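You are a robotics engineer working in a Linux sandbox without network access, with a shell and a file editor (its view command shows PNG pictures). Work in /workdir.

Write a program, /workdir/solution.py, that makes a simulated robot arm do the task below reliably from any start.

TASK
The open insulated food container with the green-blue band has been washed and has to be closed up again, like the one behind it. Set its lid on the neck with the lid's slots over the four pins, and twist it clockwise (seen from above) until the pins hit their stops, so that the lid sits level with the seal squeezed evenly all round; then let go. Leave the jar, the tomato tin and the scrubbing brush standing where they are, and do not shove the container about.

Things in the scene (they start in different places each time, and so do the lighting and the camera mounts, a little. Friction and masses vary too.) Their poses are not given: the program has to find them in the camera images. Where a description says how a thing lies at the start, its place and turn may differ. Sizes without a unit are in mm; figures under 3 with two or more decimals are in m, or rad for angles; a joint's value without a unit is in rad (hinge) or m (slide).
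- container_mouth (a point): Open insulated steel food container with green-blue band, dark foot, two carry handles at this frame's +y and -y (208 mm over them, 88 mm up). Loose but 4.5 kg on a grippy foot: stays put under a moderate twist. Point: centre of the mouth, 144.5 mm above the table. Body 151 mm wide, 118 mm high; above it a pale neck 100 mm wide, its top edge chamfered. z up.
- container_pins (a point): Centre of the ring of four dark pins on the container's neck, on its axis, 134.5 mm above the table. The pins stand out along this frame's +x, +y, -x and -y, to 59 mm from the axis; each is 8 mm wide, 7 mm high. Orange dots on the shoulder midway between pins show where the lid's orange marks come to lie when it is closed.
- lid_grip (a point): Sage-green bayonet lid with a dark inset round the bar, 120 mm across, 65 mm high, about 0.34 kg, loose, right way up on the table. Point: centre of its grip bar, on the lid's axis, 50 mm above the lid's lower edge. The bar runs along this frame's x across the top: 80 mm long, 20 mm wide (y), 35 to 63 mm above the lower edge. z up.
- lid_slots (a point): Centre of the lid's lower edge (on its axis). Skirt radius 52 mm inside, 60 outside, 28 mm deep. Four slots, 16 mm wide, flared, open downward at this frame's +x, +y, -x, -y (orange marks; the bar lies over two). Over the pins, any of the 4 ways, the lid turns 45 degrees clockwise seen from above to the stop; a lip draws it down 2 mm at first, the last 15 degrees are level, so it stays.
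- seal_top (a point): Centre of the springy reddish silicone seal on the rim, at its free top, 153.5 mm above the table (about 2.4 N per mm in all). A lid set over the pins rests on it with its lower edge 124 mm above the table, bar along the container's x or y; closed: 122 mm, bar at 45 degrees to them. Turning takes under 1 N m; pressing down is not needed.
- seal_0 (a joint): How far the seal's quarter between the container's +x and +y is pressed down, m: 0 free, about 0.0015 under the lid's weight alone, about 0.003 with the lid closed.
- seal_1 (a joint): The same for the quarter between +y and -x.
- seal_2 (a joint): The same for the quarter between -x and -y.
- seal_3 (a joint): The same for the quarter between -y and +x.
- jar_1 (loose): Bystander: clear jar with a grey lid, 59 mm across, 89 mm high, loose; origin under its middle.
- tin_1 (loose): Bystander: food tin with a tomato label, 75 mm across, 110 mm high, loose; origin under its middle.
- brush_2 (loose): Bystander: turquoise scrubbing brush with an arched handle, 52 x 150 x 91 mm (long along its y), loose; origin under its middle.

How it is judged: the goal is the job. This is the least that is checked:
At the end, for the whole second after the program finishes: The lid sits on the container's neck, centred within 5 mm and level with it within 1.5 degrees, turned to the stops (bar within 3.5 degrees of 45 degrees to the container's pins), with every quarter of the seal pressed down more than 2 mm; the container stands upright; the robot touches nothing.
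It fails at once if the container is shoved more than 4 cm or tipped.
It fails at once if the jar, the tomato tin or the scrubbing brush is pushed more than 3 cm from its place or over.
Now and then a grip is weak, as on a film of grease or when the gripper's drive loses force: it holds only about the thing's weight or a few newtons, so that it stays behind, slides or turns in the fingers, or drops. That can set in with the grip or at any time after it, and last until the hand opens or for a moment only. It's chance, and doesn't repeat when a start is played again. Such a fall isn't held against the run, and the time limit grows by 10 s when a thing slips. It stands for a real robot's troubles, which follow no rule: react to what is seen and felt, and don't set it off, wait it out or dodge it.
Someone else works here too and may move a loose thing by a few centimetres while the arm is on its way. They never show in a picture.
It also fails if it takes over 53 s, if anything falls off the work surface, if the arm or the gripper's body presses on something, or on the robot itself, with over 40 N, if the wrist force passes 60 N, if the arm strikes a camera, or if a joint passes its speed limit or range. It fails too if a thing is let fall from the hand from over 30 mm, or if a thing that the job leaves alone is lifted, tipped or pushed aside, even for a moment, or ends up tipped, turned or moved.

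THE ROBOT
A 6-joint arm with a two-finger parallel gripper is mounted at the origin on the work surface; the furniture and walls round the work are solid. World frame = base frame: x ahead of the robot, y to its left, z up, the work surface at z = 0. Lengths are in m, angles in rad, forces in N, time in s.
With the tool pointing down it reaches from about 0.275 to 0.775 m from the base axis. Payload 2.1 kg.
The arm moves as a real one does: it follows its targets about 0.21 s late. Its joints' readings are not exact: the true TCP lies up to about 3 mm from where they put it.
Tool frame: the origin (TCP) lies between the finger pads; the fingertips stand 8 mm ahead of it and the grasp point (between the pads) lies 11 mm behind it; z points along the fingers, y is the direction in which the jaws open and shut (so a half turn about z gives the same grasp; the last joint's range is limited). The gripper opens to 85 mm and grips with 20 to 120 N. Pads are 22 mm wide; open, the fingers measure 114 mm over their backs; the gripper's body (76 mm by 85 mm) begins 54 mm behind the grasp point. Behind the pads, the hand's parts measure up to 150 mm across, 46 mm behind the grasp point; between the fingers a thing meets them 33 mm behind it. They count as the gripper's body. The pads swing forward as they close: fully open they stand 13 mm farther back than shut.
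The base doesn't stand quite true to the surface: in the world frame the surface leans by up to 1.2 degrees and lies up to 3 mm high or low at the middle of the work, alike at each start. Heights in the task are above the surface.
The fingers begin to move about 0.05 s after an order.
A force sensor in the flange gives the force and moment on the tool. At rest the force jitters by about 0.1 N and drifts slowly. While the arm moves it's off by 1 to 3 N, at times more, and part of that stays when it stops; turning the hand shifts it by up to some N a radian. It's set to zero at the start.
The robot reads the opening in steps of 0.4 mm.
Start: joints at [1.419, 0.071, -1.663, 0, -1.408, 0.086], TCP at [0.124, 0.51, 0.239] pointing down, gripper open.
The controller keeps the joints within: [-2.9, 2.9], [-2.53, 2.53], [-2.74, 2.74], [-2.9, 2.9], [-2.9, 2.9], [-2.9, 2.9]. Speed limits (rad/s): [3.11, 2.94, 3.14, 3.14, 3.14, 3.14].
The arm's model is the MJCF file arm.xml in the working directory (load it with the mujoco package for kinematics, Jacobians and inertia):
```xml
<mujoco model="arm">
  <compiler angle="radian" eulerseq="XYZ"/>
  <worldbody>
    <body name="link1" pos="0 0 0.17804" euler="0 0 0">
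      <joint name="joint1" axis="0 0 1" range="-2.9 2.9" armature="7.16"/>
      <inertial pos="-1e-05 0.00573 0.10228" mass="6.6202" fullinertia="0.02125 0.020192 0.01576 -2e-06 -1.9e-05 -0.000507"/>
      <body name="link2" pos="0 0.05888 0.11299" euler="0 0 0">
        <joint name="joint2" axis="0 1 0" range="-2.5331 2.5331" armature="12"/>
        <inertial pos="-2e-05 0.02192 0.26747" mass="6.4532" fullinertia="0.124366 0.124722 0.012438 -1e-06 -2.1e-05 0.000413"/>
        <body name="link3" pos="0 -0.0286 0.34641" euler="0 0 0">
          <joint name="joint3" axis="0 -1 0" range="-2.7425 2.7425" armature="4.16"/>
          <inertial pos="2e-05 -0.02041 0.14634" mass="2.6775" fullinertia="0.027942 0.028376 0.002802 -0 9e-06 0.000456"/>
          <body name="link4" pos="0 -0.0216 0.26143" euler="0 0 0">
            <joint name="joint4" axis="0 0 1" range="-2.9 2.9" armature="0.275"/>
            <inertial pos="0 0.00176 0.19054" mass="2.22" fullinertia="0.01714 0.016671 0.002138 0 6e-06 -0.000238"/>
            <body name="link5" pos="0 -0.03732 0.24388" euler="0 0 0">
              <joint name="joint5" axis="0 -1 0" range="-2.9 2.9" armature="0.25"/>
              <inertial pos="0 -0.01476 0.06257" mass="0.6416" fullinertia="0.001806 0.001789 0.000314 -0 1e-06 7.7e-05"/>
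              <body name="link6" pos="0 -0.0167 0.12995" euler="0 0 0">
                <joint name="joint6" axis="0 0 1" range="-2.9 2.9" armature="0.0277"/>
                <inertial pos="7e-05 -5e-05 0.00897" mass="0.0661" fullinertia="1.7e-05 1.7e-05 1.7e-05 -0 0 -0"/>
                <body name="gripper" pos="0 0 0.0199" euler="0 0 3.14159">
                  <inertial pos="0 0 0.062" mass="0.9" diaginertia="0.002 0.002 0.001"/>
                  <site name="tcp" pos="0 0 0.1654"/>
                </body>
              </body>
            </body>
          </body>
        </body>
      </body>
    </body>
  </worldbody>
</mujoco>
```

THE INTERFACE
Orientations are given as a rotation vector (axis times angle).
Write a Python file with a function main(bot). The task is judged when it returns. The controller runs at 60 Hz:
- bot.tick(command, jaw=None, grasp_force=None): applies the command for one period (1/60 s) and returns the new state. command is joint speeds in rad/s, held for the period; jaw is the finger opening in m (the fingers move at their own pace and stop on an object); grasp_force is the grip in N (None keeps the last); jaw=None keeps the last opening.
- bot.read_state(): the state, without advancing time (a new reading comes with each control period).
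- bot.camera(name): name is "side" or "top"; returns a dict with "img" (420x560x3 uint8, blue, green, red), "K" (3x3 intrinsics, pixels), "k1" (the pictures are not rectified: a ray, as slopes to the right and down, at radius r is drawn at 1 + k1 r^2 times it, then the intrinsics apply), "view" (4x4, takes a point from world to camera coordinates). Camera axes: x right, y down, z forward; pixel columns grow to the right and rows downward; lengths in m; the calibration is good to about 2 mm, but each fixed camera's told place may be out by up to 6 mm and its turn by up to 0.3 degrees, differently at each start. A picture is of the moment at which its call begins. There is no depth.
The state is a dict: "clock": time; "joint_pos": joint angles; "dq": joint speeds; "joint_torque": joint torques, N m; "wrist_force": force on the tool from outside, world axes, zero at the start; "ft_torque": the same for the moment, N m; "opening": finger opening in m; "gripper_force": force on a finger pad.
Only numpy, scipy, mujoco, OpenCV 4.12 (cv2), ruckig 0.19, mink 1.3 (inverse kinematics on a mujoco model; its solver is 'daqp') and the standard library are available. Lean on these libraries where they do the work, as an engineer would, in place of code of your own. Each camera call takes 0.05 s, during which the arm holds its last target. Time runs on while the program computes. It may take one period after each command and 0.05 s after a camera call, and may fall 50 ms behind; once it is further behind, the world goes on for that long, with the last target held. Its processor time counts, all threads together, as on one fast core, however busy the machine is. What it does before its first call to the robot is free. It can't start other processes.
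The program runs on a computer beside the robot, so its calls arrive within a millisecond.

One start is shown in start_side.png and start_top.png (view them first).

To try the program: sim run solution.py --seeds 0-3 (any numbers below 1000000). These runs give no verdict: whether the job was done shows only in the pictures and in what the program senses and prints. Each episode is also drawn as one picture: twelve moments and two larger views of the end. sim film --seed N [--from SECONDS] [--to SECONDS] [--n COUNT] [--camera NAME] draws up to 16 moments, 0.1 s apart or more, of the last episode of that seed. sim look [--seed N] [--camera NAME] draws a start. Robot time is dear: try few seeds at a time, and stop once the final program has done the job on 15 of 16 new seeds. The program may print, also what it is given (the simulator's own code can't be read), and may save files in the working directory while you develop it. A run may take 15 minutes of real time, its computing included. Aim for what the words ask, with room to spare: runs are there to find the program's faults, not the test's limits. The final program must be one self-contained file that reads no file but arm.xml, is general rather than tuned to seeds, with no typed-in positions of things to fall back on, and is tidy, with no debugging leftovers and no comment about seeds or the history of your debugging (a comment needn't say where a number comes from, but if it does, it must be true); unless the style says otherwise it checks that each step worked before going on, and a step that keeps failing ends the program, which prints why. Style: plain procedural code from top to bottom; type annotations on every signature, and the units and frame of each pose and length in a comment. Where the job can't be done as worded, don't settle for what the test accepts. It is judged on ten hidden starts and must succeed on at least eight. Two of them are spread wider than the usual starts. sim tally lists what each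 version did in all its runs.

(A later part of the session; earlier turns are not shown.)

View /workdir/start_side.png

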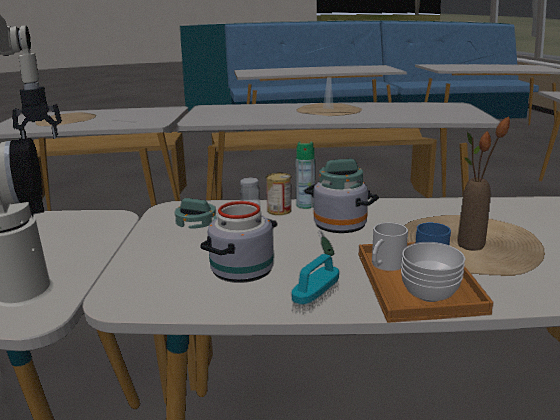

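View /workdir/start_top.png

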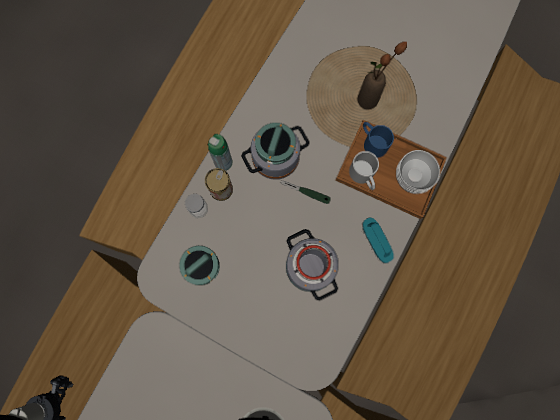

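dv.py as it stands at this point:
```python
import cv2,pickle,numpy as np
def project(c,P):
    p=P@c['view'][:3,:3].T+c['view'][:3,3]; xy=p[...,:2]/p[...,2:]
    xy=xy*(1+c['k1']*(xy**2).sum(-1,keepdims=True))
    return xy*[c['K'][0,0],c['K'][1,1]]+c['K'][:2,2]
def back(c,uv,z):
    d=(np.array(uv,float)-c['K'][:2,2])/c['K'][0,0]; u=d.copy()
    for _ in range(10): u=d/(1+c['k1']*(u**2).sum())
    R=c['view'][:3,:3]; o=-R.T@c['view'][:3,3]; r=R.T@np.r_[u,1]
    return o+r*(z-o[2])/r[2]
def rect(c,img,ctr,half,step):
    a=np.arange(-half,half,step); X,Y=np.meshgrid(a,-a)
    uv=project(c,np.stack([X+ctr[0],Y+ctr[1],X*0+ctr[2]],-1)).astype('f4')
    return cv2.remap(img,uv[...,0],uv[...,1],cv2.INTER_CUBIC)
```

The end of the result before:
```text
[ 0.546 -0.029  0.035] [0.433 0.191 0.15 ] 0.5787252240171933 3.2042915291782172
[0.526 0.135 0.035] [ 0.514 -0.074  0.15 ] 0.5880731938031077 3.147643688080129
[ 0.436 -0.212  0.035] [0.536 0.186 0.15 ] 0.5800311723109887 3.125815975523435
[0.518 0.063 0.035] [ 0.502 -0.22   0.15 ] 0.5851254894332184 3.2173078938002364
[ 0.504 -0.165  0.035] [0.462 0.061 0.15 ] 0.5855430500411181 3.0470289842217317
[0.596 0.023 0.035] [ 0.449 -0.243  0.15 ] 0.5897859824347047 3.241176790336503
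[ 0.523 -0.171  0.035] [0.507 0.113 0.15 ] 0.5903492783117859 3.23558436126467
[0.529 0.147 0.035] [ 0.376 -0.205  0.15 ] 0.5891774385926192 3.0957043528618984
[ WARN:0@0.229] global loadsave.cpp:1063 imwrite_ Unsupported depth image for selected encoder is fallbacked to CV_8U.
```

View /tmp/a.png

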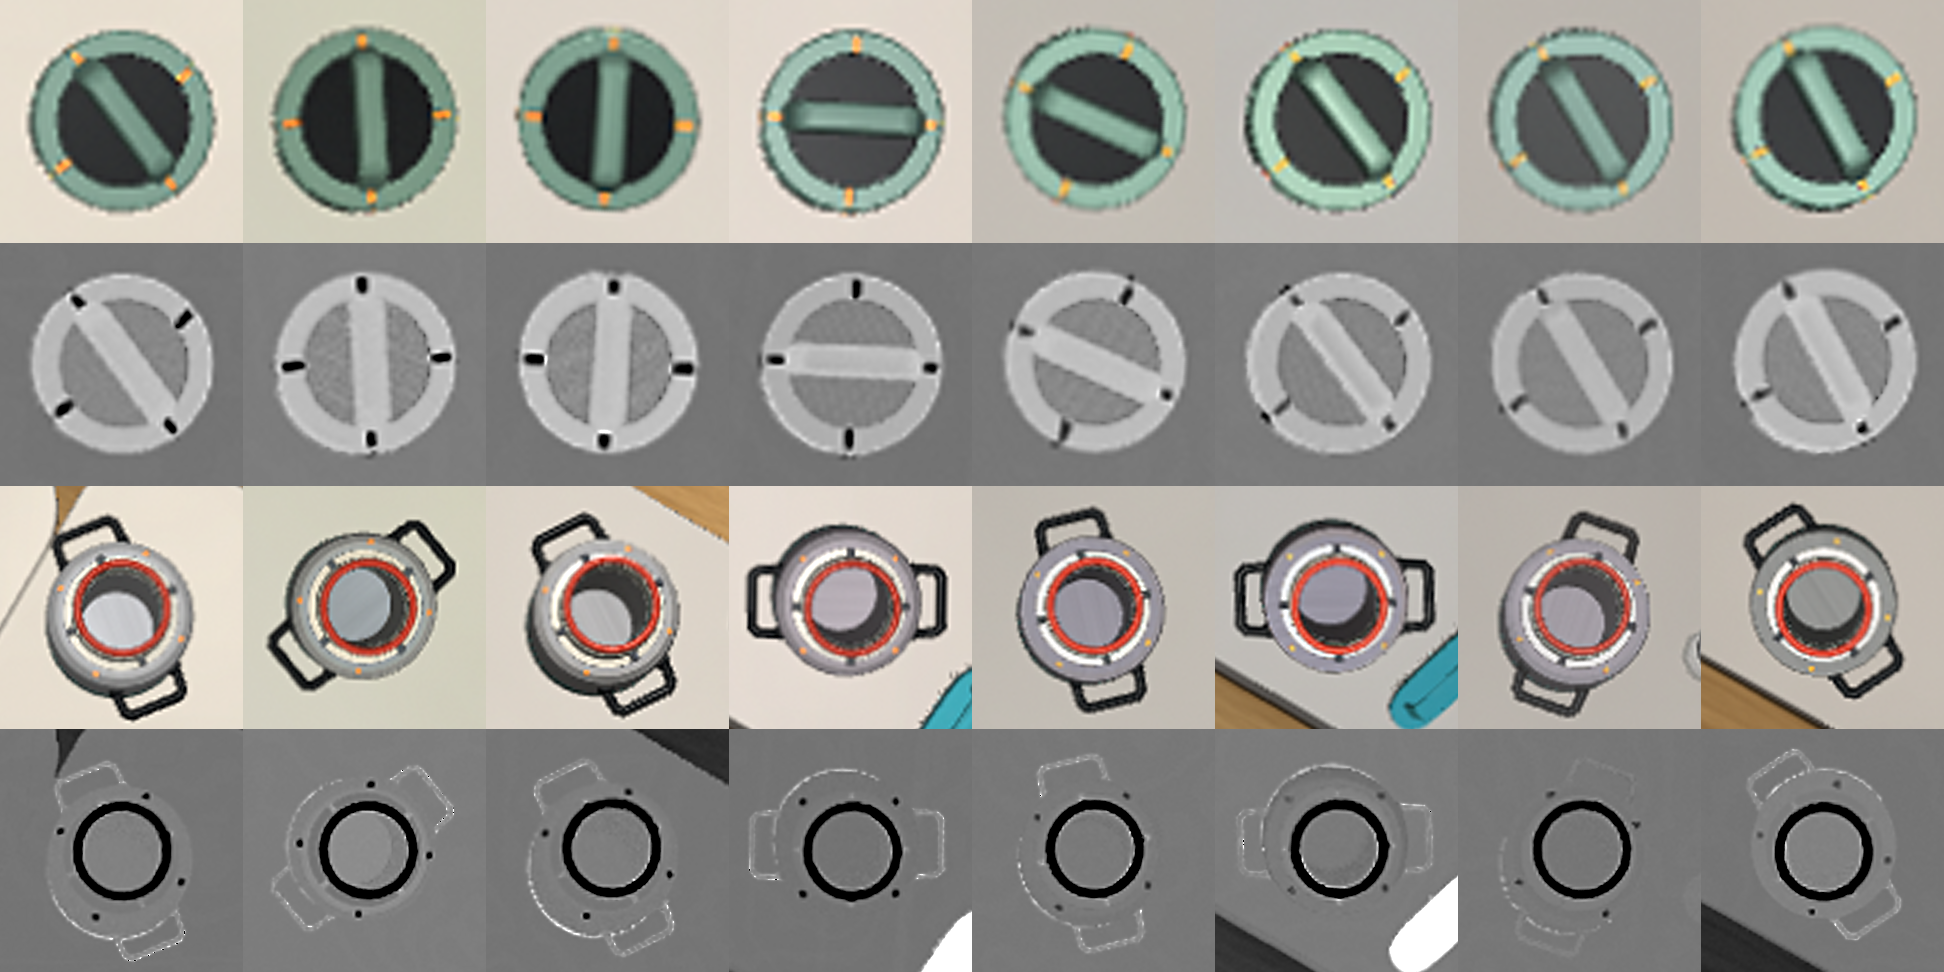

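```bash
cd /workdir; cat > vis.py <<'E'
import cv2, numpy as np
from scipy.ndimage import map_coordinates
from scipy.optimize import minimize
from scipy.spatial.transform import Rotation
from dv import project
GREEN,RED,DARK,ORANGE=range(4)
def maps(shot):
    b,g,r=cv2.split(cv2.GaussianBlur(shot['img'].astype('f4'),(0,0),0.5))
    return np.stack([np.clip(g-r,0,45),np.clip(r-g-25,0,None),-(b+g+r)/3,np.clip(r-b,0,None)])
def ring(r,z,a): return np.stack([r*np.cos(a),r*np.sin(a),z+0*a],-1)
def sample(shot,P,ch):
    uv=project(shot,P); return map_coordinates(shot['maps'][ch],[uv[...,1],uv[...,0]],order=1,mode='nearest')
E
cat > /tmp/prof.py <<'E'
import sys; sys.path.insert(0,'/workdir')
from vis import *; from dv import *
L=[(0.546,-0.029),(0.526,0.135),(0.436,-0.212),(0.518,0.063),(0.504,-0.165),(0.596,0.023),(0.523,-0.171),(0.529,0.147)]
C=[(0.433,0.191),(0.514,-0.074),(0.536,0.186),(0.502,-0.22),(0.462,0.061),(0.449,-0.243),(0.507,0.113),(0.376,-0.205)]
a=np.linspace(0,2*np.pi,72,endpoint=False)
A=[];B=[]
for i in range(8):
    d=pickle.load(open(f'/workdir/data/s{i}.pkl','rb')); c=d['top'][0]; c['maps']=maps(c); s=d['side'][0]; s['maps']=maps(s)
    r=minimize(lambda x:-sample(c,ring(x[2]/1e3,.15,a)+[x[0]/1e3,x[1]/1e3,0],RED).mean(),[C[i][0]*1e3,C[i][1]*1e3,43],method='Powell').x
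    k=np.r_[r[:2]/1e3,0]
    g=np.mgrid[-20:20:1,-20:20:1].reshape(2,-1).T/1e3
    sc=[sample(s,ring(.043,.15+v,a)+k+u*s['view'][0,:3],RED).mean() for u,v in g]
    # handles
    H=np.array([[x,y*.099,.088] for x in np.linspace(-.025,.025,9) for y in(-1,1)]+[[x*.032,y*yy,.088] for x in(-1,1) for y in(-1,1) for yy in(.082,.086,.09)])
    ys=np.radians(np.arange(0,180,.25)); yaw=ys[np.argmax([sample(c,Rotation.from_euler('z',y).apply(H)+k,DARK).mean() for y in ys])]
    dd=minimize(lambda x:-sample(c,ring(x[0]/1e3,x[1]/1e3,yaw+np.radians(x[2])+np.pi/4+np.arange(4)*np.pi/2)+k,ORANGE).mean(),[66,113,0],method='Powell').x
    l=minimize(lambda x:(sample(c,ring(x[2]/1e3+.002,.035,a)+[x[0]/1e3,x[1]/1e3,0],DARK)-sample(c,ring(x[2]/1e3-.002,.035,a)+[x[0]/1e3,x[1]/1e3,0],DARK)).mean(),[L[i][0]*1e3,L[i][1]*1e3,43],method='Powell').x
    print(r.round(1),g[np.argmax(sc)],np.degrees(yaw),dd.round(1),l.round(1))
    gx=np.arange(-.12,.12,.0005);X,Y=np.meshgrid(gx,gx)
    P=Rotation.from_euler('z',yaw).apply(np.stack([X,Y,X*0+.088],-1).reshape(-1,3))+k
    A.append(-sample(c,P,DARK).reshape(X.shape))
    print('  ',[int(sample(c,ring(q/1e3,.035,a)+np.r_[l[:2]/1e3,0],GREEN).mean()) for q in range(38,66,2)])
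cv2.imwrite('/tmp/a.png',cv2.resize(np.mean(A,0)*1.5,None,fx=2,fy=2).astype('u1'))
E
python /tmp/prof.py; python -c "
import mujoco,numpy as np
m=mujoco.MjModel.from_xml_path('/workdir/arm.xml');d=mujoco.MjData(m);d.qpos[:]=[1.419, 0.071, -1.663, 0, -1.408, 0.086];mujoco.mj_forward(m,d);print(d.site_xmat.reshape(3,3).round(3),d.xpos.round(3))"
```

View /tmp/a.png

```text
[433.9 190.6  44.6] [-0.006  0.002] 22.75 [ 66.2 114.   -0.2] [547.  -28.   44.7]
   [4, 4, 6, 11, 16, 19, 20, 20, 20, 20, 15, 6, 1, 0]
[517.8 -73.7  44.3] [ 0.011 -0.005] 129.25 [ 65.7 100.9  -0.4] [527.7 136.6  44.6]
   [4, 4, 6, 10, 16, 18, 19, 19, 19, 19, 15, 8, 2, 0]
[539.7 189.5  44.5] [-0.006  0.007] 27.0 [ 66.6 113.   -0.7] [ 436.4 -212.5   44.3]
   [4, 4, 7, 12, 17, 20, 20, 21, 21, 20, 15, 7, 1, 0]
[ 504.1 -220.5   44.5] [ 0.    -0.002] 89.75 [ 66.2 119.2   0.9] [519.   63.1  45.2]
   [3, 3, 5, 10, 15, 18, 19, 19, 19, 19, 15, 7, 1, 0]
[462.8  63.2  44.3] [ 0.004 -0.001] 14.250000000000002 [ 65.7 121.2  -0.5] [ 506.  -163.9   44.3]
   [4, 4, 8, 14, 20, 22, 23, 23, 23, 22, 16, 6, 1, 0]
[ 451.9 -241.5   44.3] [-0.001  0.002] 92.25 [ 6.640e+01  1.123e+02 -1.000e-01] [598.6  24.2  44.7]
   [4, 4, 6, 13, 19, 22, 23, 23, 23, 23, 19, 9, 2, 0]
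[509.3 114.5  44.4] [0.004 0.009] 161.5 [ 65.9 115.1  -1. ] [ 525.4 -170.8   44.7]
   [3, 3, 5, 10, 17, 19, 20, 20, 20, 19, 15, 6, 1, 0]
[ 377.7 -206.8   44.4] [-0.005  0.003] 33.5 [ 65.9 112.1   0. ] [531.7 149.9  44.9]
   [4, 4, 7, 13, 20, 23, 24, 24, 25, 24, 19, 9, 2, 0]
[[ 0.236  0.972 -0.   ]
 [ 0.972 -0.236 -0.   ]
 [-0.     0.    -1.   ]] [[ 0.     0.     0.   ]
 [ 0.     0.     0.178]
 [-0.058  0.009  0.291]
 [-0.026  0.029  0.637]
 [ 0.034  0.281  0.594]
 [ 0.107  0.513  0.554]
 [ 0.124  0.51   0.425]
 [ 0.124  0.51   0.405]]
```

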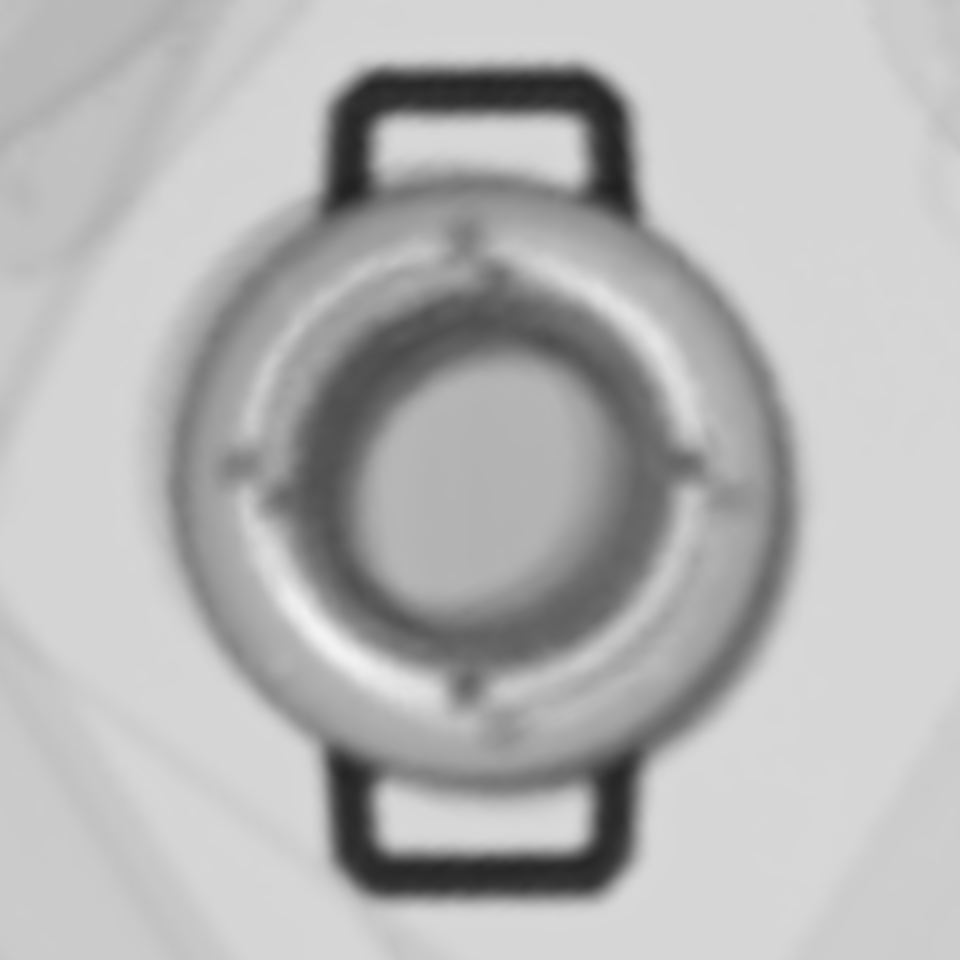

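```bash
cd /workdir; cat > base.py <<'E'
from dataclasses import dataclass
from typing import Any, Callable
import cv2, mink, mujoco, numpy as np
from ruckig import InputParameter, Ruckig, Trajectory
from scipy.ndimage import map_coordinates
from scipy.optimize import minimize
from scipy.spatial.transform import Rotation
from dv import project
DT=1/60
GREEN,RED,DARK,ORANGE=range(4)
def add_maps(shot):
    b,g,r=cv2.split(cv2.GaussianBlur(shot['img'].astype('f4'),(0,0),0.5))
    shot['maps']=np.stack([np.clip(g-r,0,30),np.clip(r-g-35,0,None),-(b+g+r)/3,np.clip(r-b,0,None)])
    return shot
def ring(r,z,a): return np.stack([r*np.cos(a),r*np.sin(a),z+0*a],-1)
def sample(shot,P,ch):
    uv=project(shot,P); return map_coordinates(shot['maps'][ch],[uv[...,1],uv[...,0]],order=1,mode='nearest')
MODEL=mujoco.MjModel.from_xml_path('arm.xml')
@dataclass
class Arm:
    bot:Any; cfg:Any; task:Any; goal:Any; state:Any; data:Any
def attitude(p): return Rotation.from_rotvec([p[4],p[5],0])*Rotation.from_euler('xz',[np.pi,p[3]])
def tcp(arm):
    arm.data.qpos[:]=arm.state['joint_pos']; mujoco.mj_kinematics(MODEL,arm.data); return arm.data.site_xpos[0].copy(),arm.data.site_xmat[0].reshape(3,3).copy()
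def connect(bot):
    s=bot.read_state(); cfg=mink.Configuration(MODEL,s['joint_pos'])
    arm=Arm(bot,cfg,mink.FrameTask('tcp','site',1.0,0.3),None,s,mujoco.MjData(MODEL))
    p,R=tcp(arm); arm.goal=np.r_[p,np.arctan2(R[1,0],R[0,0]),0,0]; return arm
def step(arm,pose,jaw=None,force=None):
    arm.task.set_target(mink.SE3.from_rotation_and_translation(mink.SO3.from_matrix(attitude(pose).as_matrix()),pose[:3]))
    v=mink.solve_ik(arm.cfg,[arm.task],DT,'daqp',damping=1e-6)
    v/=max(1,np.abs(v).max()/2.2)
    arm.cfg.integrate_inplace(v,DT); arm.goal=np.array(pose); arm.state=arm.bot.tick(v,jaw,force)
def hold(arm,t,jaw=None,force=None):
    for _ in range(round(t/DT)): step(arm,arm.goal,jaw,force)
def move(arm,pose,jaw=None):
    cyl=lambda p:[np.hypot(p[0],p[1]),np.arctan2(p[1],p[0]),*p[2:]]
    inp=InputParameter(6); inp.current_position=cyl(arm.goal); inp.target_position=cyl(pose)
    inp.max_velocity=[.35,.9,.3,1.3,.9,.9]; inp.max_acceleration=[1.,2.,1.,3.5,2.5,2.5]; inp.max_jerk=[6,12,6,20,15,15]
    from ruckig import Synchronization
    inp.synchronization=Synchronization.Phase
    tr=Trajectory(6); Ruckig(6).calculate(inp,tr)
    for t in np.arange(DT,tr.duration+DT,DT):
        r,a,*rest=tr.at_time(min(t,tr.duration))[0]; step(arm,np.r_[r*np.cos(a),r*np.sin(a),rest],jaw)
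E
cat > rec.py <<'E'
import pickle,time,numpy as np
class Rec:
    def __init__(s,bot): s.bot=bot; s.log=[]; s.shots=[]; s.marks=[]
    def tick(s,c,jaw=None,grasp_force=None):
        st=s.bot.tick(c,jaw,grasp_force); s.log.append((np.array(c),jaw,grasp_force,st)); return st
    def read_state(s): return s.bot.read_state()
    def camera(s,n):
        st=s.bot.read_state(); c=s.bot.camera(n); s.shots.append((n,dict(c),st)); return c
    def save(s):
        v=s.shots[0][1]['view']; n='/workdir/data/run_%06d.pkl'%(abs(v[:3,3].sum())*1e8%1e6)
        pickle.dump((s.log,s.shots),open(n,'wb')); print(n)
E
cat > exp1.py <<'E'
import sys; sys.path.insert(0,'/workdir')
from base import *; from rec import Rec
def main(bot):
    bot=Rec(bot)
    try: run(bot)
    finally: bot.save()
def run(bot):
    arm=connect(bot)
    def snap():
        hold(arm,.5); bot.camera('top'); bot.camera('side')
    c=add_maps(bot.camera('top')); bot.camera('side')
    lid=np.array([.5277,.1366,0]); con=np.array([.5178,-.0737,0]); cy=np.radians(129.25)
    ys=np.radians(np.arange(-90,90,.5)); q=np.arange(4)*np.pi/2
    ly=ys[np.argmax([sample(c,ring(.051,.035,y+q)+lid,ORANGE).sum()+sample(c,ring(.025,.06,y+q[::2])+lid,GREEN).sum() for y in ys])]
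    print(np.degrees(ly))
    u=lid[:2]/np.linalg.norm(lid[:2]); tl=np.array([u[1],-u[0]])*.45
    move(arm,np.r_[lid[:2]-.04*u,.24,ly,tl],.06); snap()
    move(arm,np.r_[lid[:2]-.04*u,.12,ly,tl]); snap()
    move(arm,np.r_[lid[:2],.09,ly,0,0]); snap()
    move(arm,np.r_[lid[:2],.052,ly,0,0],.05); hold(arm,.5); f0=arm.state['wrist_force'][2]
    while arm.state['wrist_force'][2]-f0<3 and arm.goal[2]>.02: step(arm,arm.goal-[0,0,.012*DT,0,0,0])
    z=tcp(arm)[0][2]; print('touch',z,arm.goal[2],arm.state['clock'])
    g=arm.goal.copy(); g[2]=z+.007; move(arm,g); hold(arm,.3)
    hold(arm,.8,0.,60.); print(arm.state['opening'],arm.state['gripper_force']); snap()
    g[2]=.24; move(arm,g); snap()
    g[4:]=tl; move(arm,g); snap()
    g[3]=cy-np.pi/2; move(arm,g); snap()
    u=con[:2]/np.linalg.norm(con[:2]); tl=np.array([u[1],-u[0]])*.45
    g[:2]=con[:2]-.1*u; g[4:]=tl; move(arm,g); snap()
    g[:2]=con[:2]; g[4:]=0; move(arm,g); snap()
E
sim run exp1.py --seeds 1
```

```text
seed 1: ran (21.63 s)
  peaks (forces smoothed over 0.04 s; joint_speed as a share of its limit): {'wrist_N': 22.38, 'joint_speed': 0.46}
  printed:
    -87.0
    touch 0.04194897350698734 0.039200000000000075 8.7333
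    0.01885 59.37087893486023
    /workdir/data/run_793340.pkl
seed 1 drawn, picture: /workdir/pics/film_9_1.png
1 run
```

```bash
cd /workdir; cat > show.py <<'E'
import sys; from dv import *; import mujoco
M=mujoco.MjModel.from_xml_path('arm.xml');D=mujoco.MjData(M)
def fk(q): D.qpos[:]=q; mujoco.mj_kinematics(M,D); return D.site_xpos[0].copy(),D.site_xmat[0].reshape(3,3).copy()
if __name__=='__main__':
  log,shots=pickle.load(open(sys.argv[1],'rb'))
  rows=[]
  for n,c,st in shots[int(sys.argv[2]):]:
    u,v=project(c,fk(st['joint_pos'])[0]).astype(int); im=cv2.copyMakeBorder(c['img'],60,60,60,60,0)
    t=cv2.resize(im[v+10:v+110,u+10:u+110],None,fx=3.2,fy=3.2,interpolation=cv2.INTER_CUBIC)
    if t.shape[:2]!=(320,320): t=np.zeros((320,320,3),'u1')
    t=cv2.convertScaleAbs(t,alpha=1.4); cv2.putText(t,'%.1f'%st['clock'],(3,18),0,.6,(0,255,255),2); rows.append(t)
  while len(rows)%6: rows.append(rows[0]*0)
  cv2.imwrite('/tmp/a.png',np.vstack([np.hstack(rows[i:i+6]) for i in range(0,len(rows),6)]))
E
python show.py data/run_793340.pkl 2
cat > lg.py <<'E'
import sys; from show import *
log,shots=pickle.load(open(sys.argv[1],'rb')); a,b,k=float(sys.argv[2]),float(sys.argv[3]),int(sys.argv[4])
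np.set_printoptions(suppress=True,linewidth=200,floatmode='fixed')
q=shots[0][2]['joint_pos'].copy()
for i,(c,j,f,s) in enumerate(log):
    q=q+c/60
    if a<=s['clock']<=b and i%k==0:
        p,R=fk(s['joint_pos']); pc,Rc=fk(q)
        print('%.2f'%s['clock'],(pc*1e3).round(1),(p*1e3).round(1),'%.1f %.1f'%(np.degrees(np.arctan2(Rc[1,0],Rc[0,0])),np.degrees(np.arctan2(R[1,0],R[0,0]))),s['wrist_force'].round(1),s['ft_torque'].round(2),'%.1f %.0f'%(s['opening']*1e3,s['gripper_force']))
E
python lg.py data/run_793340.pkl 8.5 9.6 2; python lg.py data/run_793340.pkl 0 22 15
```

View /tmp/a.png

```text
8.52 [527.70000000 136.60000000  41.80000000] [528.00000000 136.70000000  44.50000000] -87.0 -87.0 [-8.60000000  8.70000000  0.70000000] [ 0.03000000  0.05000000 -0.17000000] 50.1 0
8.55 [527.70000000 136.60000000  41.40000000] [528.00000000 136.70000000  44.10000000] -87.0 -87.0 [-8.40000000  8.80000000  0.70000000] [ 0.03000000  0.04000000 -0.17000000] 50.1 0
8.58 [527.70000000 136.60000000  41.00000000] [528.00000000 136.70000000  43.70000000] -87.0 -87.0 [-8.40000000  8.70000000  0.30000000] [ 0.03000000  0.05000000 -0.17000000] 50.1 0
8.62 [527.70000000 136.60000000  40.60000000] [528.00000000 136.70000000  43.30000000] -87.0 -87.0 [-8.50000000  8.90000000  0.30000000] [ 0.04000000  0.04000000 -0.17000000] 50.1 0
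8.65 [527.70000000 136.60000000  40.20000000] [528.00000000 136.70000000  42.90000000] -87.0 -87.0 [-8.50000000  8.70000000  0.40000000] [ 0.03000000  0.05000000 -0.16000000] 50.1 0
8.68 [527.70000000 136.60000000  39.80000000] [528.00000000 136.70000000  42.50000000] -87.0 -87.0 [-8.40000000  8.50000000  0.30000000] [ 0.04000000  0.05000000 -0.17000000] 50.1 0
8.72 [527.70000000 136.60000000  39.40000000] [528.00000000 136.70000000  42.10000000] -87.0 -87.0 [-8.60000000  8.60000000  0.30000000] [ 0.04000000  0.05000000 -0.17000000] 50.1 0
8.75 [527.70000000 136.60000000  39.20000000] [528.00000000 136.70000000  41.90000000] -87.0 -87.0 [-9.70000000  8.90000000 13.30000000] [ 0.08000000  0.72000000 -0.17000000] 50.1 6
8.78 [527.70000000 136.60000000  39.30000000] [528.00000000 136.70000000  41.80000000] -87.0 -87.0 [-10.30000000   9.40000000  19.80000000] [ 0.15000000  0.97000000 -0.19000000] 50.1 10
8.82 [527.70000000 136.60000000  39.80000000] [528.10000000 136.70000000  41.80000000] -87.0 -87.0 [-11.60000000   8.60000000  21.00000000] [ 0.05000000  1.23000000 -0.17000000] 50.1 10
8.85 [527.70000000 136.60000000  40.80000000] [528.10000000 136.70000000  41.80000000] -87.0 -87.0 [-12.30000000   8.60000000  21.70000000] [-0.02000000  1.41000000 -0.16000000] 50.1 11
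8.88 [527.70000000 136.60000000  42.20000000] [528.10000000 136.70000000  41.80000000] -87.0 -87.0 [-12.70000000   8.40000000  22.80000000] [-0.03000000  1.50000000 -0.17000000] 50.1 11
8.92 [527.70000000 136.60000000  43.90000000] [528.10000000 136.70000000  41.80000000] -87.0 -87.0 [-12.80000000   8.50000000  22.60000000] [-0.04000000  1.50000000 -0.17000000] 50.1 11
8.95 [527.70000000 136.60000000  45.60000000] [528.10000000 136.70000000  41.80000000] -87.0 -87.0 [-12.60000000   8.40000000  22.50000000] [-0.03000000  1.49000000 -0.17000000] 50.1 11
8.98 [527.70000000 136.60000000  47.10000000] [528.10000000 136.70000000  41.80000000] -87.0 -87.0 [-11.60000000   8.70000000  16.20000000] [-0.02000000  1.10000000 -0.16000000] 50.1 8
9.02 [527.70000000 136.60000000  48.20000000] [528.00000000 136.70000000  42.00000000] -87.0 -87.0 [-9.00000000  8.40000000  3.60000000] [ 0.01000000  0.29000000 -0.17000000] 50.1 2
9.05 [527.70000000 136.60000000  48.80000000] [528.00000000 136.70000000  42.30000000] -87.0 -87.0 [-7.60000000  8.80000000  0.10000000] [ 0.04000000  0.03000000 -0.17000000] 50.1 0
9.08 [527.70000000 136.60000000  48.90000000] [527.70000000 136.50000000  42.80000000] -87.0 -87.0 [-7.60000000  8.10000000 -0.10000000] [ 0.04000000  0.04000000 -0.15000000] 50.1 0
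9.12 [527.70000000 136.60000000  48.90000000] [527.30000000 136.40000000  43.60000000] -87.0 -87.0 [-8.50000000  7.90000000  0.20000000] [ 0.03000000  0.06000000 -0.17000000] 50.1 0
9.15 [527.70000000 136.60000000  48.90000000] [527.10000000 136.40000000  44.50000000] -87.0 -87.0 [-7.90000000  8.00000000  0.70000000] [ 0.03000000  0.06000000 -0.16000000] 50.1 0
9.18 [527.70000000 136.60000000  48.90000000] [527.20000000 136.40000000  45.50000000] -87.0 -87.0 [-7.70000000  8.40000000  0.40000000] [ 0.04000000  0.05000000 -0.16000000] 50.1 0
9.22 [527.70000000 136.60000000  48.90000000] [527.40000000 136.50000000  46.50000000] -87.0 -87.0 [-7.90000000  8.60000000  0.70000000] [ 0.04000000  0.05000000 -0.16000000] 50.1 0
9.25 [527.70000000 136.60000000  48.90000000] [527.60000000 136.50000000  47.30000000] -87.0 -87.0 [-7.70000000  9.00000000  0.30000000] [ 0.04000000  0.04000000 -0.16000000] 50.1 0
9.28 [527.70000000 136.60000000  48.90000000] [527.80000000 136.60000000  47.90000000] -87.0 -87.0 [-8.10000000  9.30000000 -0.10000000] [ 0.05000000  0.03000000 -0.17000000] 50.1 0
9.32 [527.70000000 136.60000000  48.90000000] [527.90000000 136.60000000  48.30000000] -87.0 -87.0 [-8.30000000  9.40000000 -0.10000000] [ 0.05000000  0.04000000 -0.17000000] 50.1 0
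9.35 [527.70000000 136.60000000  48.90000000] [527.90000000 136.60000000  48.50000000] -87.0 -87.0 [-8.30000000  9.10000000  0.10000000] [ 0.05000000  0.05000000 -0.17000000] 50.1 0
9.38 [527.70000000 136.60000000  48.90000000] [527.90000000 136.60000000  48.70000000] -87.0 -87.0 [-8.60000000  9.00000000 -0.10000000] [ 0.05000000  0.04000000 -0.16000000] 50.1 0
9.42 [527.70000000 136.60000000  48.90000000] [527.90000000 136.60000000  48.80000000] -87.0 -87.0 [-8.40000000  9.20000000 -0.20000000] [ 0.05000000  0.05000000 -0.17000000] 50.1 0
9.45 [527.70000000 136.60000000  48.90000000] [527.90000000 136.60000000  48.80000000] -87.0 -87.0 [-8.30000000  8.90000000 -0.10000000] [ 0.05000000  0.04000000 -0.17000000] 50.1 0
9.48 [527.70000000 136.60000000  48.90000000] [527.90000000 136.60000000  48.90000000] -87.0 -87.0 [-8.10000000  9.00000000 -0.30000000] [ 0.05000000  0.04000000 -0.17000000] 48.6 0
9.52 [527.70000000 136.60000000  48.90000000] [527.90000000 136.60000000  48.90000000] -87.0 -87.0 [-8.20000000  9.00000000 -0.20000000] [ 0.04000000  0.04000000 -0.17000000] 44.1 0
9.55 [527.70000000 136.60000000  48.90000000] [527.90000000 136.60000000  49.00000000] -87.0 -87.0 [-8.10000000  9.10000000 -0.20000000] [ 0.05000000  0.04000000 -0.17000000] 39.2 0
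9.58 [527.70000000 136.60000000  48.90000000] [527.90000000 136.60000000  49.00000000] -87.0 -87.0 [-8.30000000  9.10000000 -0.20000000] [ 0.05000000  0.04000000 -0.17000000] 34.3 0
0.12 [123.60000000 510.00000000 238.90000000] [123.60000000 510.00000000 238.90000000] 76.4 76.4 [ 0.20000000 -0.00000000 -0.10000000] [ 0.00000000  0.00000000 -0.00000000] 85.6 0
0.37 [135.20000000 506.70000000 238.90000000] [124.30000000 510.00000000 238.90000000] 72.9 76.0 [-0.20000000  0.30000000 -0.40000000] [0.00000000 0.03000000 0.00000000] 60.3 0
0.62 [183.00000000 489.60000000 239.00000000] [145.50000000 503.60000000 239.00000000] 58.3 69.6 [-1.30000000  0.60000000 -0.40000000] [0.01000000 0.05000000 0.00000000] 59.9 0
0.87 [240.60000000 461.40000000 239.10000000] [196.20000000 484.10000000 239.20000000] 39.7 54.0 [-2.70000000 -0.00000000 -0.90000000] [-0.01000000  0.05000000  0.02000000] 59.9 0
1.12 [294.20000000 426.60000000 239.20000000] [252.40000000 454.70000000 239.40000000] 21.1 35.8 [-4.70000000 -0.70000000 -0.80000000] [-0.01000000  0.09000000  0.01000000] 59.9 0
1.37 [342.80000000 385.50000000 239.40000000] [305.00000000 418.50000000 239.60000000] 2.1 17.1 [-5.70000000  0.30000000  0.70000000] [-0.02000000  0.12000000  0.00000000] 59.9 0
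1.62 [385.90000000 339.10000000 239.50000000] [352.50000000 376.30000000 239.80000000] -17.1 -1.9 [-8.80000000  2.60000000 -2.00000000] [-0.02000000  0.16000000 -0.01000000] 59.9 0
1.87 [422.70000000 287.90000000 239.60000000] [394.30000000 328.80000000 239.90000000] -36.2 -21.2 [-9.40000000  2.40000000  0.70000000] [-0.02000000  0.20000000 -0.06000000] 59.9 0
2.12 [452.80000000 232.80000000 239.80000000] [430.00000000 276.40000000 240.20000000] -54.8 -40.2 [-10.60000000   3.80000000  -2.50000000] [-0.01000000  0.24000000 -0.11000000] 59.9 0
2.37 [475.80000000 174.90000000 239.90000000] [458.60000000 220.60000000 240.40000000] -72.3 -58.5 [-9.90000000  6.10000000 -2.10000000] [ 0.01000000  0.29000000 -0.13000000] 59.9 0
2.62 [487.40000000 133.40000000 240.00000000] [479.20000000 164.50000000 240.60000000] -84.0 -75.1 [-8.80000000  7.40000000 -1.20000000] [-0.01000000  0.31000000 -0.15000000] 59.9 0
2.87 [489.00000000 126.60000000 240.00000000] [487.90000000 132.00000000 240.80000000] -85.9 -84.1 [-9.60000000  8.10000000 -1.90000000] [-0.01000000  0.35000000 -0.17000000] 59.9 0
3.12 [489.00000000 126.60000000 240.00000000] [488.90000000 127.70000000 240.30000000] -85.9 -85.6 [-9.60000000  8.70000000 -1.80000000] [ 0.03000000  0.35000000 -0.15000000] 59.9 0
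3.47 [489.00000000 126.60000000 240.00000000] [489.10000000 126.90000000 240.40000000] -85.9 -85.8 [-9.80000000  8.70000000 -1.70000000] [ 0.03000000  0.36000000 -0.16000000] 59.9 0
3.72 [489.00000000 126.60000000 222.00000000] [489.40000000 126.80000000 239.20000000] -85.9 -85.9 [-9.70000000  8.80000000 -1.90000000] [ 0.04000000  0.34000000 -0.16000000] 59.9 0
3.97 [489.00000000 126.60000000 159.40000000] [489.90000000 127.20000000 207.90000000] -85.9 -85.9 [-10.10000000   8.40000000  -3.10000000] [ 0.03000000  0.34000000 -0.16000000] 59.9 0
4.22 [489.00000000 126.60000000 121.40000000] [489.20000000 126.80000000 148.80000000] -85.9 -85.9 [-9.80000000  7.70000000 -3.00000000] [ 0.03000000  0.37000000 -0.16000000] 59.9 0
4.47 [489.00000000 126.60000000 120.00000000] [488.80000000 126.60000000 123.00000000] -85.9 -85.9 [-9.70000000  7.80000000 -2.60000000] [ 0.02000000  0.35000000 -0.16000000] 59.9 0
4.72 [489.00000000 126.60000000 120.00000000] [489.50000000 126.80000000 121.50000000] -85.9 -85.9 [-9.80000000  8.10000000 -2.20000000] [ 0.03000000  0.36000000 -0.16000000] 59.9 0
5.07 [489.50000000 126.70000000 119.60000000] [489.30000000 126.70000000 120.60000000] -85.9 -85.9 [-9.60000000  7.70000000 -1.50000000] [ 0.01000000  0.35000000 -0.16000000] 59.9 0
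5.32 [499.20000000 129.20000000 112.10000000] [491.40000000 127.20000000 119.20000000] -86.4 -86.0 [-10.20000000   8.50000000  -0.90000000] [ 0.02000000  0.36000000 -0.16000000] 59.9 0
5.57 [517.40000000 133.90000000  98.00000000] [504.20000000 130.20000000 110.30000000] -86.9 -86.6 [-8.00000000  8.70000000 -0.30000000] [ 0.03000000  0.24000000 -0.15000000] 59.9 0
5.82 [527.20000000 136.50000000  90.40000000] [520.60000000 134.20000000  95.30000000] -87.0 -87.0 [-8.60000000  8.60000000 -1.10000000] [ 0.05000000  0.08000000 -0.17000000] 59.9 0
6.07 [527.70000000 136.60000000  90.00000000] [526.90000000 136.00000000  88.80000000] -87.0 -87.0 [-7.60000000  8.40000000  0.00000000] [ 0.04000000  0.03000000 -0.16000000] 59.9 0
6.32 [527.70000000 136.60000000  90.00000000] [528.10000000 136.70000000  91.30000000] -87.0 -87.0 [-9.20000000  8.80000000 -0.40000000] [ 0.05000000  0.05000000 -0.19000000] 59.9 0
6.67 [527.70000000 136.60000000  89.00000000] [528.00000000 136.70000000  90.50000000] -87.0 -87.0 [-8.40000000  8.90000000  0.10000000] [ 0.05000000  0.04000000 -0.17000000] 54.3 0
6.92 [527.70000000 136.60000000  63.90000000] [529.10000000 137.00000000  85.10000000] -87.0 -87.0 [-8.30000000  9.10000000  0.30000000] [ 0.04000000  0.03000000 -0.16000000] 50.1 0
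7.17 [527.70000000 136.60000000  52.00000000] [527.40000000 136.50000000  59.30000000] -87.0 -87.0 [-8.50000000  9.30000000 -1.00000000] [ 0.05000000  0.05000000 -0.17000000] 50.1 0
7.42 [527.70000000 136.60000000  52.00000000] [528.10000000 136.70000000  53.20000000] -87.0 -87.0 [-8.70000000  8.20000000  0.40000000] [ 0.03000000  0.05000000 -0.17000000] 50.1 0
7.67 [527.70000000 136.60000000  52.00000000] [528.20000000 136.80000000  52.70000000] -87.0 -87.0 [-8.40000000  8.20000000  0.40000000] [ 0.04000000  0.05000000 -0.16000000] 50.1 0
7.92 [527.70000000 136.60000000  49.00000000] [528.10000000 136.80000000  51.60000000] -87.0 -87.0 [-8.50000000  8.10000000  0.50000000] [ 0.03000000  0.05000000 -0.17000000] 50.1 0
8.17 [527.70000000 136.60000000  46.00000000] [528.00000000 136.70000000  48.70000000] -87.0 -87.0 [-7.60000000  8.60000000  0.80000000] [ 0.03000000  0.05000000 -0.16000000] 50.1 0
8.42 [527.70000000 136.60000000  43.00000000] [528.00000000 136.70000000  45.70000000] -87.0 -87.0 [-8.20000000  8.60000000  0.70000000] [ 0.04000000  0.04000000 -0.18000000] 50.1 0
8.67 [527.70000000 136.60000000  40.00000000] [528.00000000 136.70000000  42.70000000] -87.0 -87.0 [-8.70000000  8.70000000  0.50000000] [ 0.03000000  0.05000000 -0.17000000] 50.1 0
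8.92 [527.70000000 136.60000000  43.90000000] [528.10000000 136.70000000  41.80000000] -87.0 -87.0 [-12.80000000   8.50000000  22.60000000] [-0.04000000  1.50000000 -0.17000000] 50.1 11
9.17 [527.70000000 136.60000000  48.90000000] [527.10000000 136.40000000  45.00000000] -87.0 -87.0 [-8.20000000  7.90000000  0.20000000] [ 0.03000000  0.05000000 -0.16000000] 50.1 0
9.42 [527.70000000 136.60000000  48.90000000] [527.90000000 136.60000000  48.80000000] -87.0 -87.0 [-8.40000000  9.20000000 -0.20000000] [ 0.05000000  0.05000000 -0.17000000] 50.1 0
9.67 [527.70000000 136.60000000  48.90000000] [528.10000000 136.70000000  49.20000000] -87.0 -87.0 [-7.10000000  9.40000000  0.10000000] [ 0.05000000 -0.10000000 -0.16000000] 21.9 0
9.92 [527.70000000 136.60000000  48.90000000] [528.10000000 136.70000000  49.60000000] -87.0 -87.0 [-7.90000000  9.20000000  0.50000000] [ 0.10000000  0.20000000 -0.17000000] 18.8 59
10.17 [527.70000000 136.60000000  48.90000000] [528.10000000 136.70000000  49.60000000] -87.0 -87.0 [-7.90000000  9.40000000  0.80000000] [ 0.10000000  0.21000000 -0.18000000] 18.8 59
10.42 [527.70000000 136.60000000  48.90000000] [528.10000000 136.70000000  49.60000000] -87.0 -87.0 [-7.80000000  9.60000000  0.50000000] [ 0.10000000  0.19000000 -0.17000000] 18.8 59
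10.67 [527.70000000 136.60000000  48.90000000] [528.10000000 136.70000000  49.60000000] -87.0 -87.0 [-7.90000000  9.50000000  0.70000000] [ 0.11000000  0.20000000 -0.17000000] 18.8 59
11.02 [527.70000000 136.60000000  56.90000000] [528.10000000 136.70000000  49.70000000] -87.0 -87.0 [-7.90000000  9.30000000 -2.20000000] [ 0.08000000  0.10000000 -0.16000000] 18.8 59
11.27 [527.70000000 136.60000000 114.00000000] [527.00000000 136.30000000  68.70000000] -87.0 -87.0 [-7.70000000  8.60000000 -5.40000000] [ 0.09000000  0.05000000 -0.17000000] 18.8 59
11.52 [527.70000000 136.60000000 188.70000000] [528.50000000 136.90000000 131.90000000] -87.0 -87.0 [-7.80000000  8.00000000 -4.50000000] [ 0.08000000  0.05000000 -0.17000000] 18.8 59
11.77 [527.70000000 136.60000000 236.40000000] [529.10000000 137.00000000 202.50000000] -87.0 -87.0 [-7.90000000  8.80000000 -3.00000000] [ 0.09000000  0.05000000 -0.16000000] 18.8 59
12.02 [527.70000000 136.60000000 240.00000000] [528.40000000 136.80000000 236.20000000] -87.0 -87.0 [-7.10000000  7.90000000 -3.60000000] [ 0.08000000  0.05000000 -0.15000000] 18.8 59
12.27 [527.70000000 136.60000000 240.00000000] [527.70000000 136.60000000 239.30000000] -87.0 -87.0 [-8.00000000  8.60000000 -4.00000000] [ 0.08000000  0.06000000 -0.16000000] 18.8 59
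12.62 [527.70000000 136.60000000 240.00000000] [527.80000000 136.60000000 240.30000000] -87.0 -87.0 [-8.20000000  8.60000000 -3.00000000] [ 0.07000000  0.06000000 -0.16000000] 18.8 59
12.87 [527.70000000 136.60000000 240.00000000] [528.50000000 136.80000000 240.20000000] -87.0 -87.0 [-7.80000000  8.90000000 -3.90000000] [ 0.07000000  0.06000000 -0.17000000] 18.8 59
13.12 [527.70000000 136.60000000 240.00000000] [528.40000000 136.60000000 239.60000000] -86.5 -87.0 [-8.40000000  8.90000000 -4.20000000] [ 0.05000000  0.24000000 -0.17000000] 18.8 59
13.37 [527.70000000 136.60000000 240.00000000] [527.60000000 136.40000000 241.30000000] -86.0 -86.5 [-8.80000000  8.40000000 -4.80000000] [-0.00000000  0.52000000 -0.15000000] 18.8 59
13.62 [527.70000000 136.60000000 240.00000000] [527.10000000 136.50000000 242.00000000] -85.9 -86.0 [-9.90000000  8.00000000 -6.30000000] [-0.02000000  0.68000000 -0.14000000] 18.8 59
13.87 [527.70000000 136.60000000 240.00000000] [527.90000000 136.60000000 240.10000000] -85.9 -85.9 [-9.00000000  9.00000000 -6.70000000] [-0.01000000  0.68000000 -0.14000000] 18.8 59
14.22 [527.70000000 136.60000000 240.00000000] [527.90000000 136.60000000 240.40000000] -85.9 -85.9 [-9.20000000  8.80000000 -6.50000000] [-0.01000000  0.68000000 -0.14000000] 18.8 59
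14.47 [527.70000000 136.60000000 240.00000000] [527.90000000 136.60000000 240.50000000] -81.6 -85.2 [-9.90000000  9.00000000 -6.60000000] [-0.02000000  0.69000000 -0.15000000] 18.8 59
14.72 [527.70000000 136.60000000 240.00000000] [527.90000000 136.70000000 240.50000000] -67.3 -78.1 [-9.60000000  7.20000000 -5.60000000] [-0.04000000  0.68000000 -0.13000000] 18.8 59
14.97 [527.70000000 136.60000000 240.00000000] [527.90000000 136.60000000 240.50000000] -50.2 -63.5 [-10.30000000   5.10000000  -6.00000000] [-0.06000000  0.68000000 -0.12000000] 18.8 59
15.22 [527.70000000 136.60000000 240.00000000] [527.90000000 136.70000000 240.50000000] -32.1 -46.4 [-10.70000000   4.10000000  -7.80000000] [-0.07000000  0.69000000 -0.09000000] 18.8 59
15.47 [527.70000000 136.60000000 240.00000000] [527.90000000 136.60000000 240.50000000] -12.9 -28.2 [-10.30000000   1.40000000  -7.10000000] [-0.10000000  0.68000000 -0.08000000] 18.8 59
15.72 [527.70000000 136.60000000 240.00000000] [527.90000000 136.60000000 240.50000000] 7.4 -8.7 [-9.00000000  1.10000000 -7.00000000] [-0.13000000  0.66000000 -0.03000000] 18.8 59
15.97 [527.70000000 136.60000000 240.00000000] [527.90000000 136.70000000 240.50000000] 27.8 11.7 [-7.80000000 -1.10000000 -5.30000000] [-0.14000000  0.65000000 -0.01000000] 18.8 59
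16.22 [527.70000000 136.60000000 240.00000000] [527.90000000 136.60000000 240.50000000] 40.2 30.6 [-6.50000000 -1.10000000 -4.90000000] [-0.16000000  0.62000000  0.02000000] 18.8 59
16.47 [527.70000000 136.60000000 240.00000000] [527.90000000 136.70000000 240.50000000] 41.6 39.9 [-5.30000000 -1.30000000 -5.20000000] [-0.16000000  0.63000000  0.02000000] 18.8 59
16.72 [527.70000000 136.60000000 240.00000000] [527.90000000 136.60000000 240.50000000] 41.6 41.5 [-5.50000000 -0.80000000 -4.30000000] [-0.16000000  0.63000000  0.02000000] 18.8 59
17.07 [527.70000000 136.40000000 240.00000000] [527.90000000 136.60000000 240.40000000] 41.6 41.6 [-5.70000000 -1.20000000 -4.70000000] [-0.16000000  0.62000000  0.04000000] 18.8 59
17.32 [518.90000000 107.40000000 240.00000000] [526.80000000 133.40000000 240.30000000] 41.7 41.8 [-4.10000000 -0.20000000 -5.60000000] [-0.06000000  0.60000000  0.07000000] 18.8 59
17.57 [480.20000000  21.70000000 240.00000000] [511.20000000  87.00000000 239.90000000] 42.0 42.0 [-4.50000000  0.30000000 -5.10000000] [-0.01000000  0.57000000  0.06000000] 18.8 59
17.82 [432.20000000 -45.10000000 240.00000000] [468.80000000   3.30000000 241.40000000] 42.2 42.1 [-4.70000000 -1.10000000 -5.70000000] [-0.09000000  0.66000000 -0.02000000] 18.8 59
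18.07 [418.80000000 -59.60000000 240.00000000] [429.90000000 -48.90000000 242.50000000] 42.2 42.0 [-5.50000000 -0.60000000 -3.40000000] [-0.03000000  0.71000000 -0.02000000] 18.8 59
18.32 [418.80000000 -59.60000000 240.00000000] [420.10000000 -58.50000000 240.60000000] 42.2 42.2 [-5.00000000 -0.90000000 -3.90000000] [0.07000000 0.65000000 0.01000000] 18.8 59
18.57 [418.80000000 -59.60000000 240.00000000] [419.10000000 -59.20000000 240.00000000] 42.2 42.3 [-5.70000000 -0.60000000 -3.40000000] [0.08000000 0.63000000 0.02000000] 18.8 59
18.92 [424.40000000 -60.40000000 240.00000000] [418.90000000 -59.70000000 240.20000000] 41.9 42.2 [-5.60000000 -1.00000000 -3.90000000] [0.09000000 0.68000000 0.02000000] 18.8 59
19.17 [459.30000000 -65.40000000 240.00000000] [431.30000000 -61.40000000 242.70000000] 40.3 41.6 [-6.90000000 -1.40000000 -3.30000000] [0.09000000 0.63000000 0.03000000] 18.8 59
19.42 [502.80000000 -71.60000000 240.00000000] [469.40000000 -67.20000000 242.90000000] 39.3 39.9 [-4.70000000 -0.30000000 -3.40000000] [0.03000000 0.34000000 0.03000000] 18.8 59
19.67 [517.70000000 -73.70000000 240.00000000] [506.50000000 -72.80000000 238.90000000] 39.3 39.2 [-4.20000000 -1.00000000 -3.70000000] [-0.01000000  0.04000000  0.01000000] 18.8 59
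19.92 [517.80000000 -73.70000000 240.00000000] [516.80000000 -73.90000000 239.10000000] 39.2 39.2 [-3.30000000 -1.10000000 -3.80000000] [-0.02000000  0.04000000  0.01000000] 18.8 59
20.17 [517.80000000 -73.70000000 240.00000000] [517.80000000 -73.70000000 241.30000000] 39.2 39.3 [-3.80000000 -0.80000000 -4.30000000] [-0.01000000  0.05000000  0.01000000] 18.8 59
```

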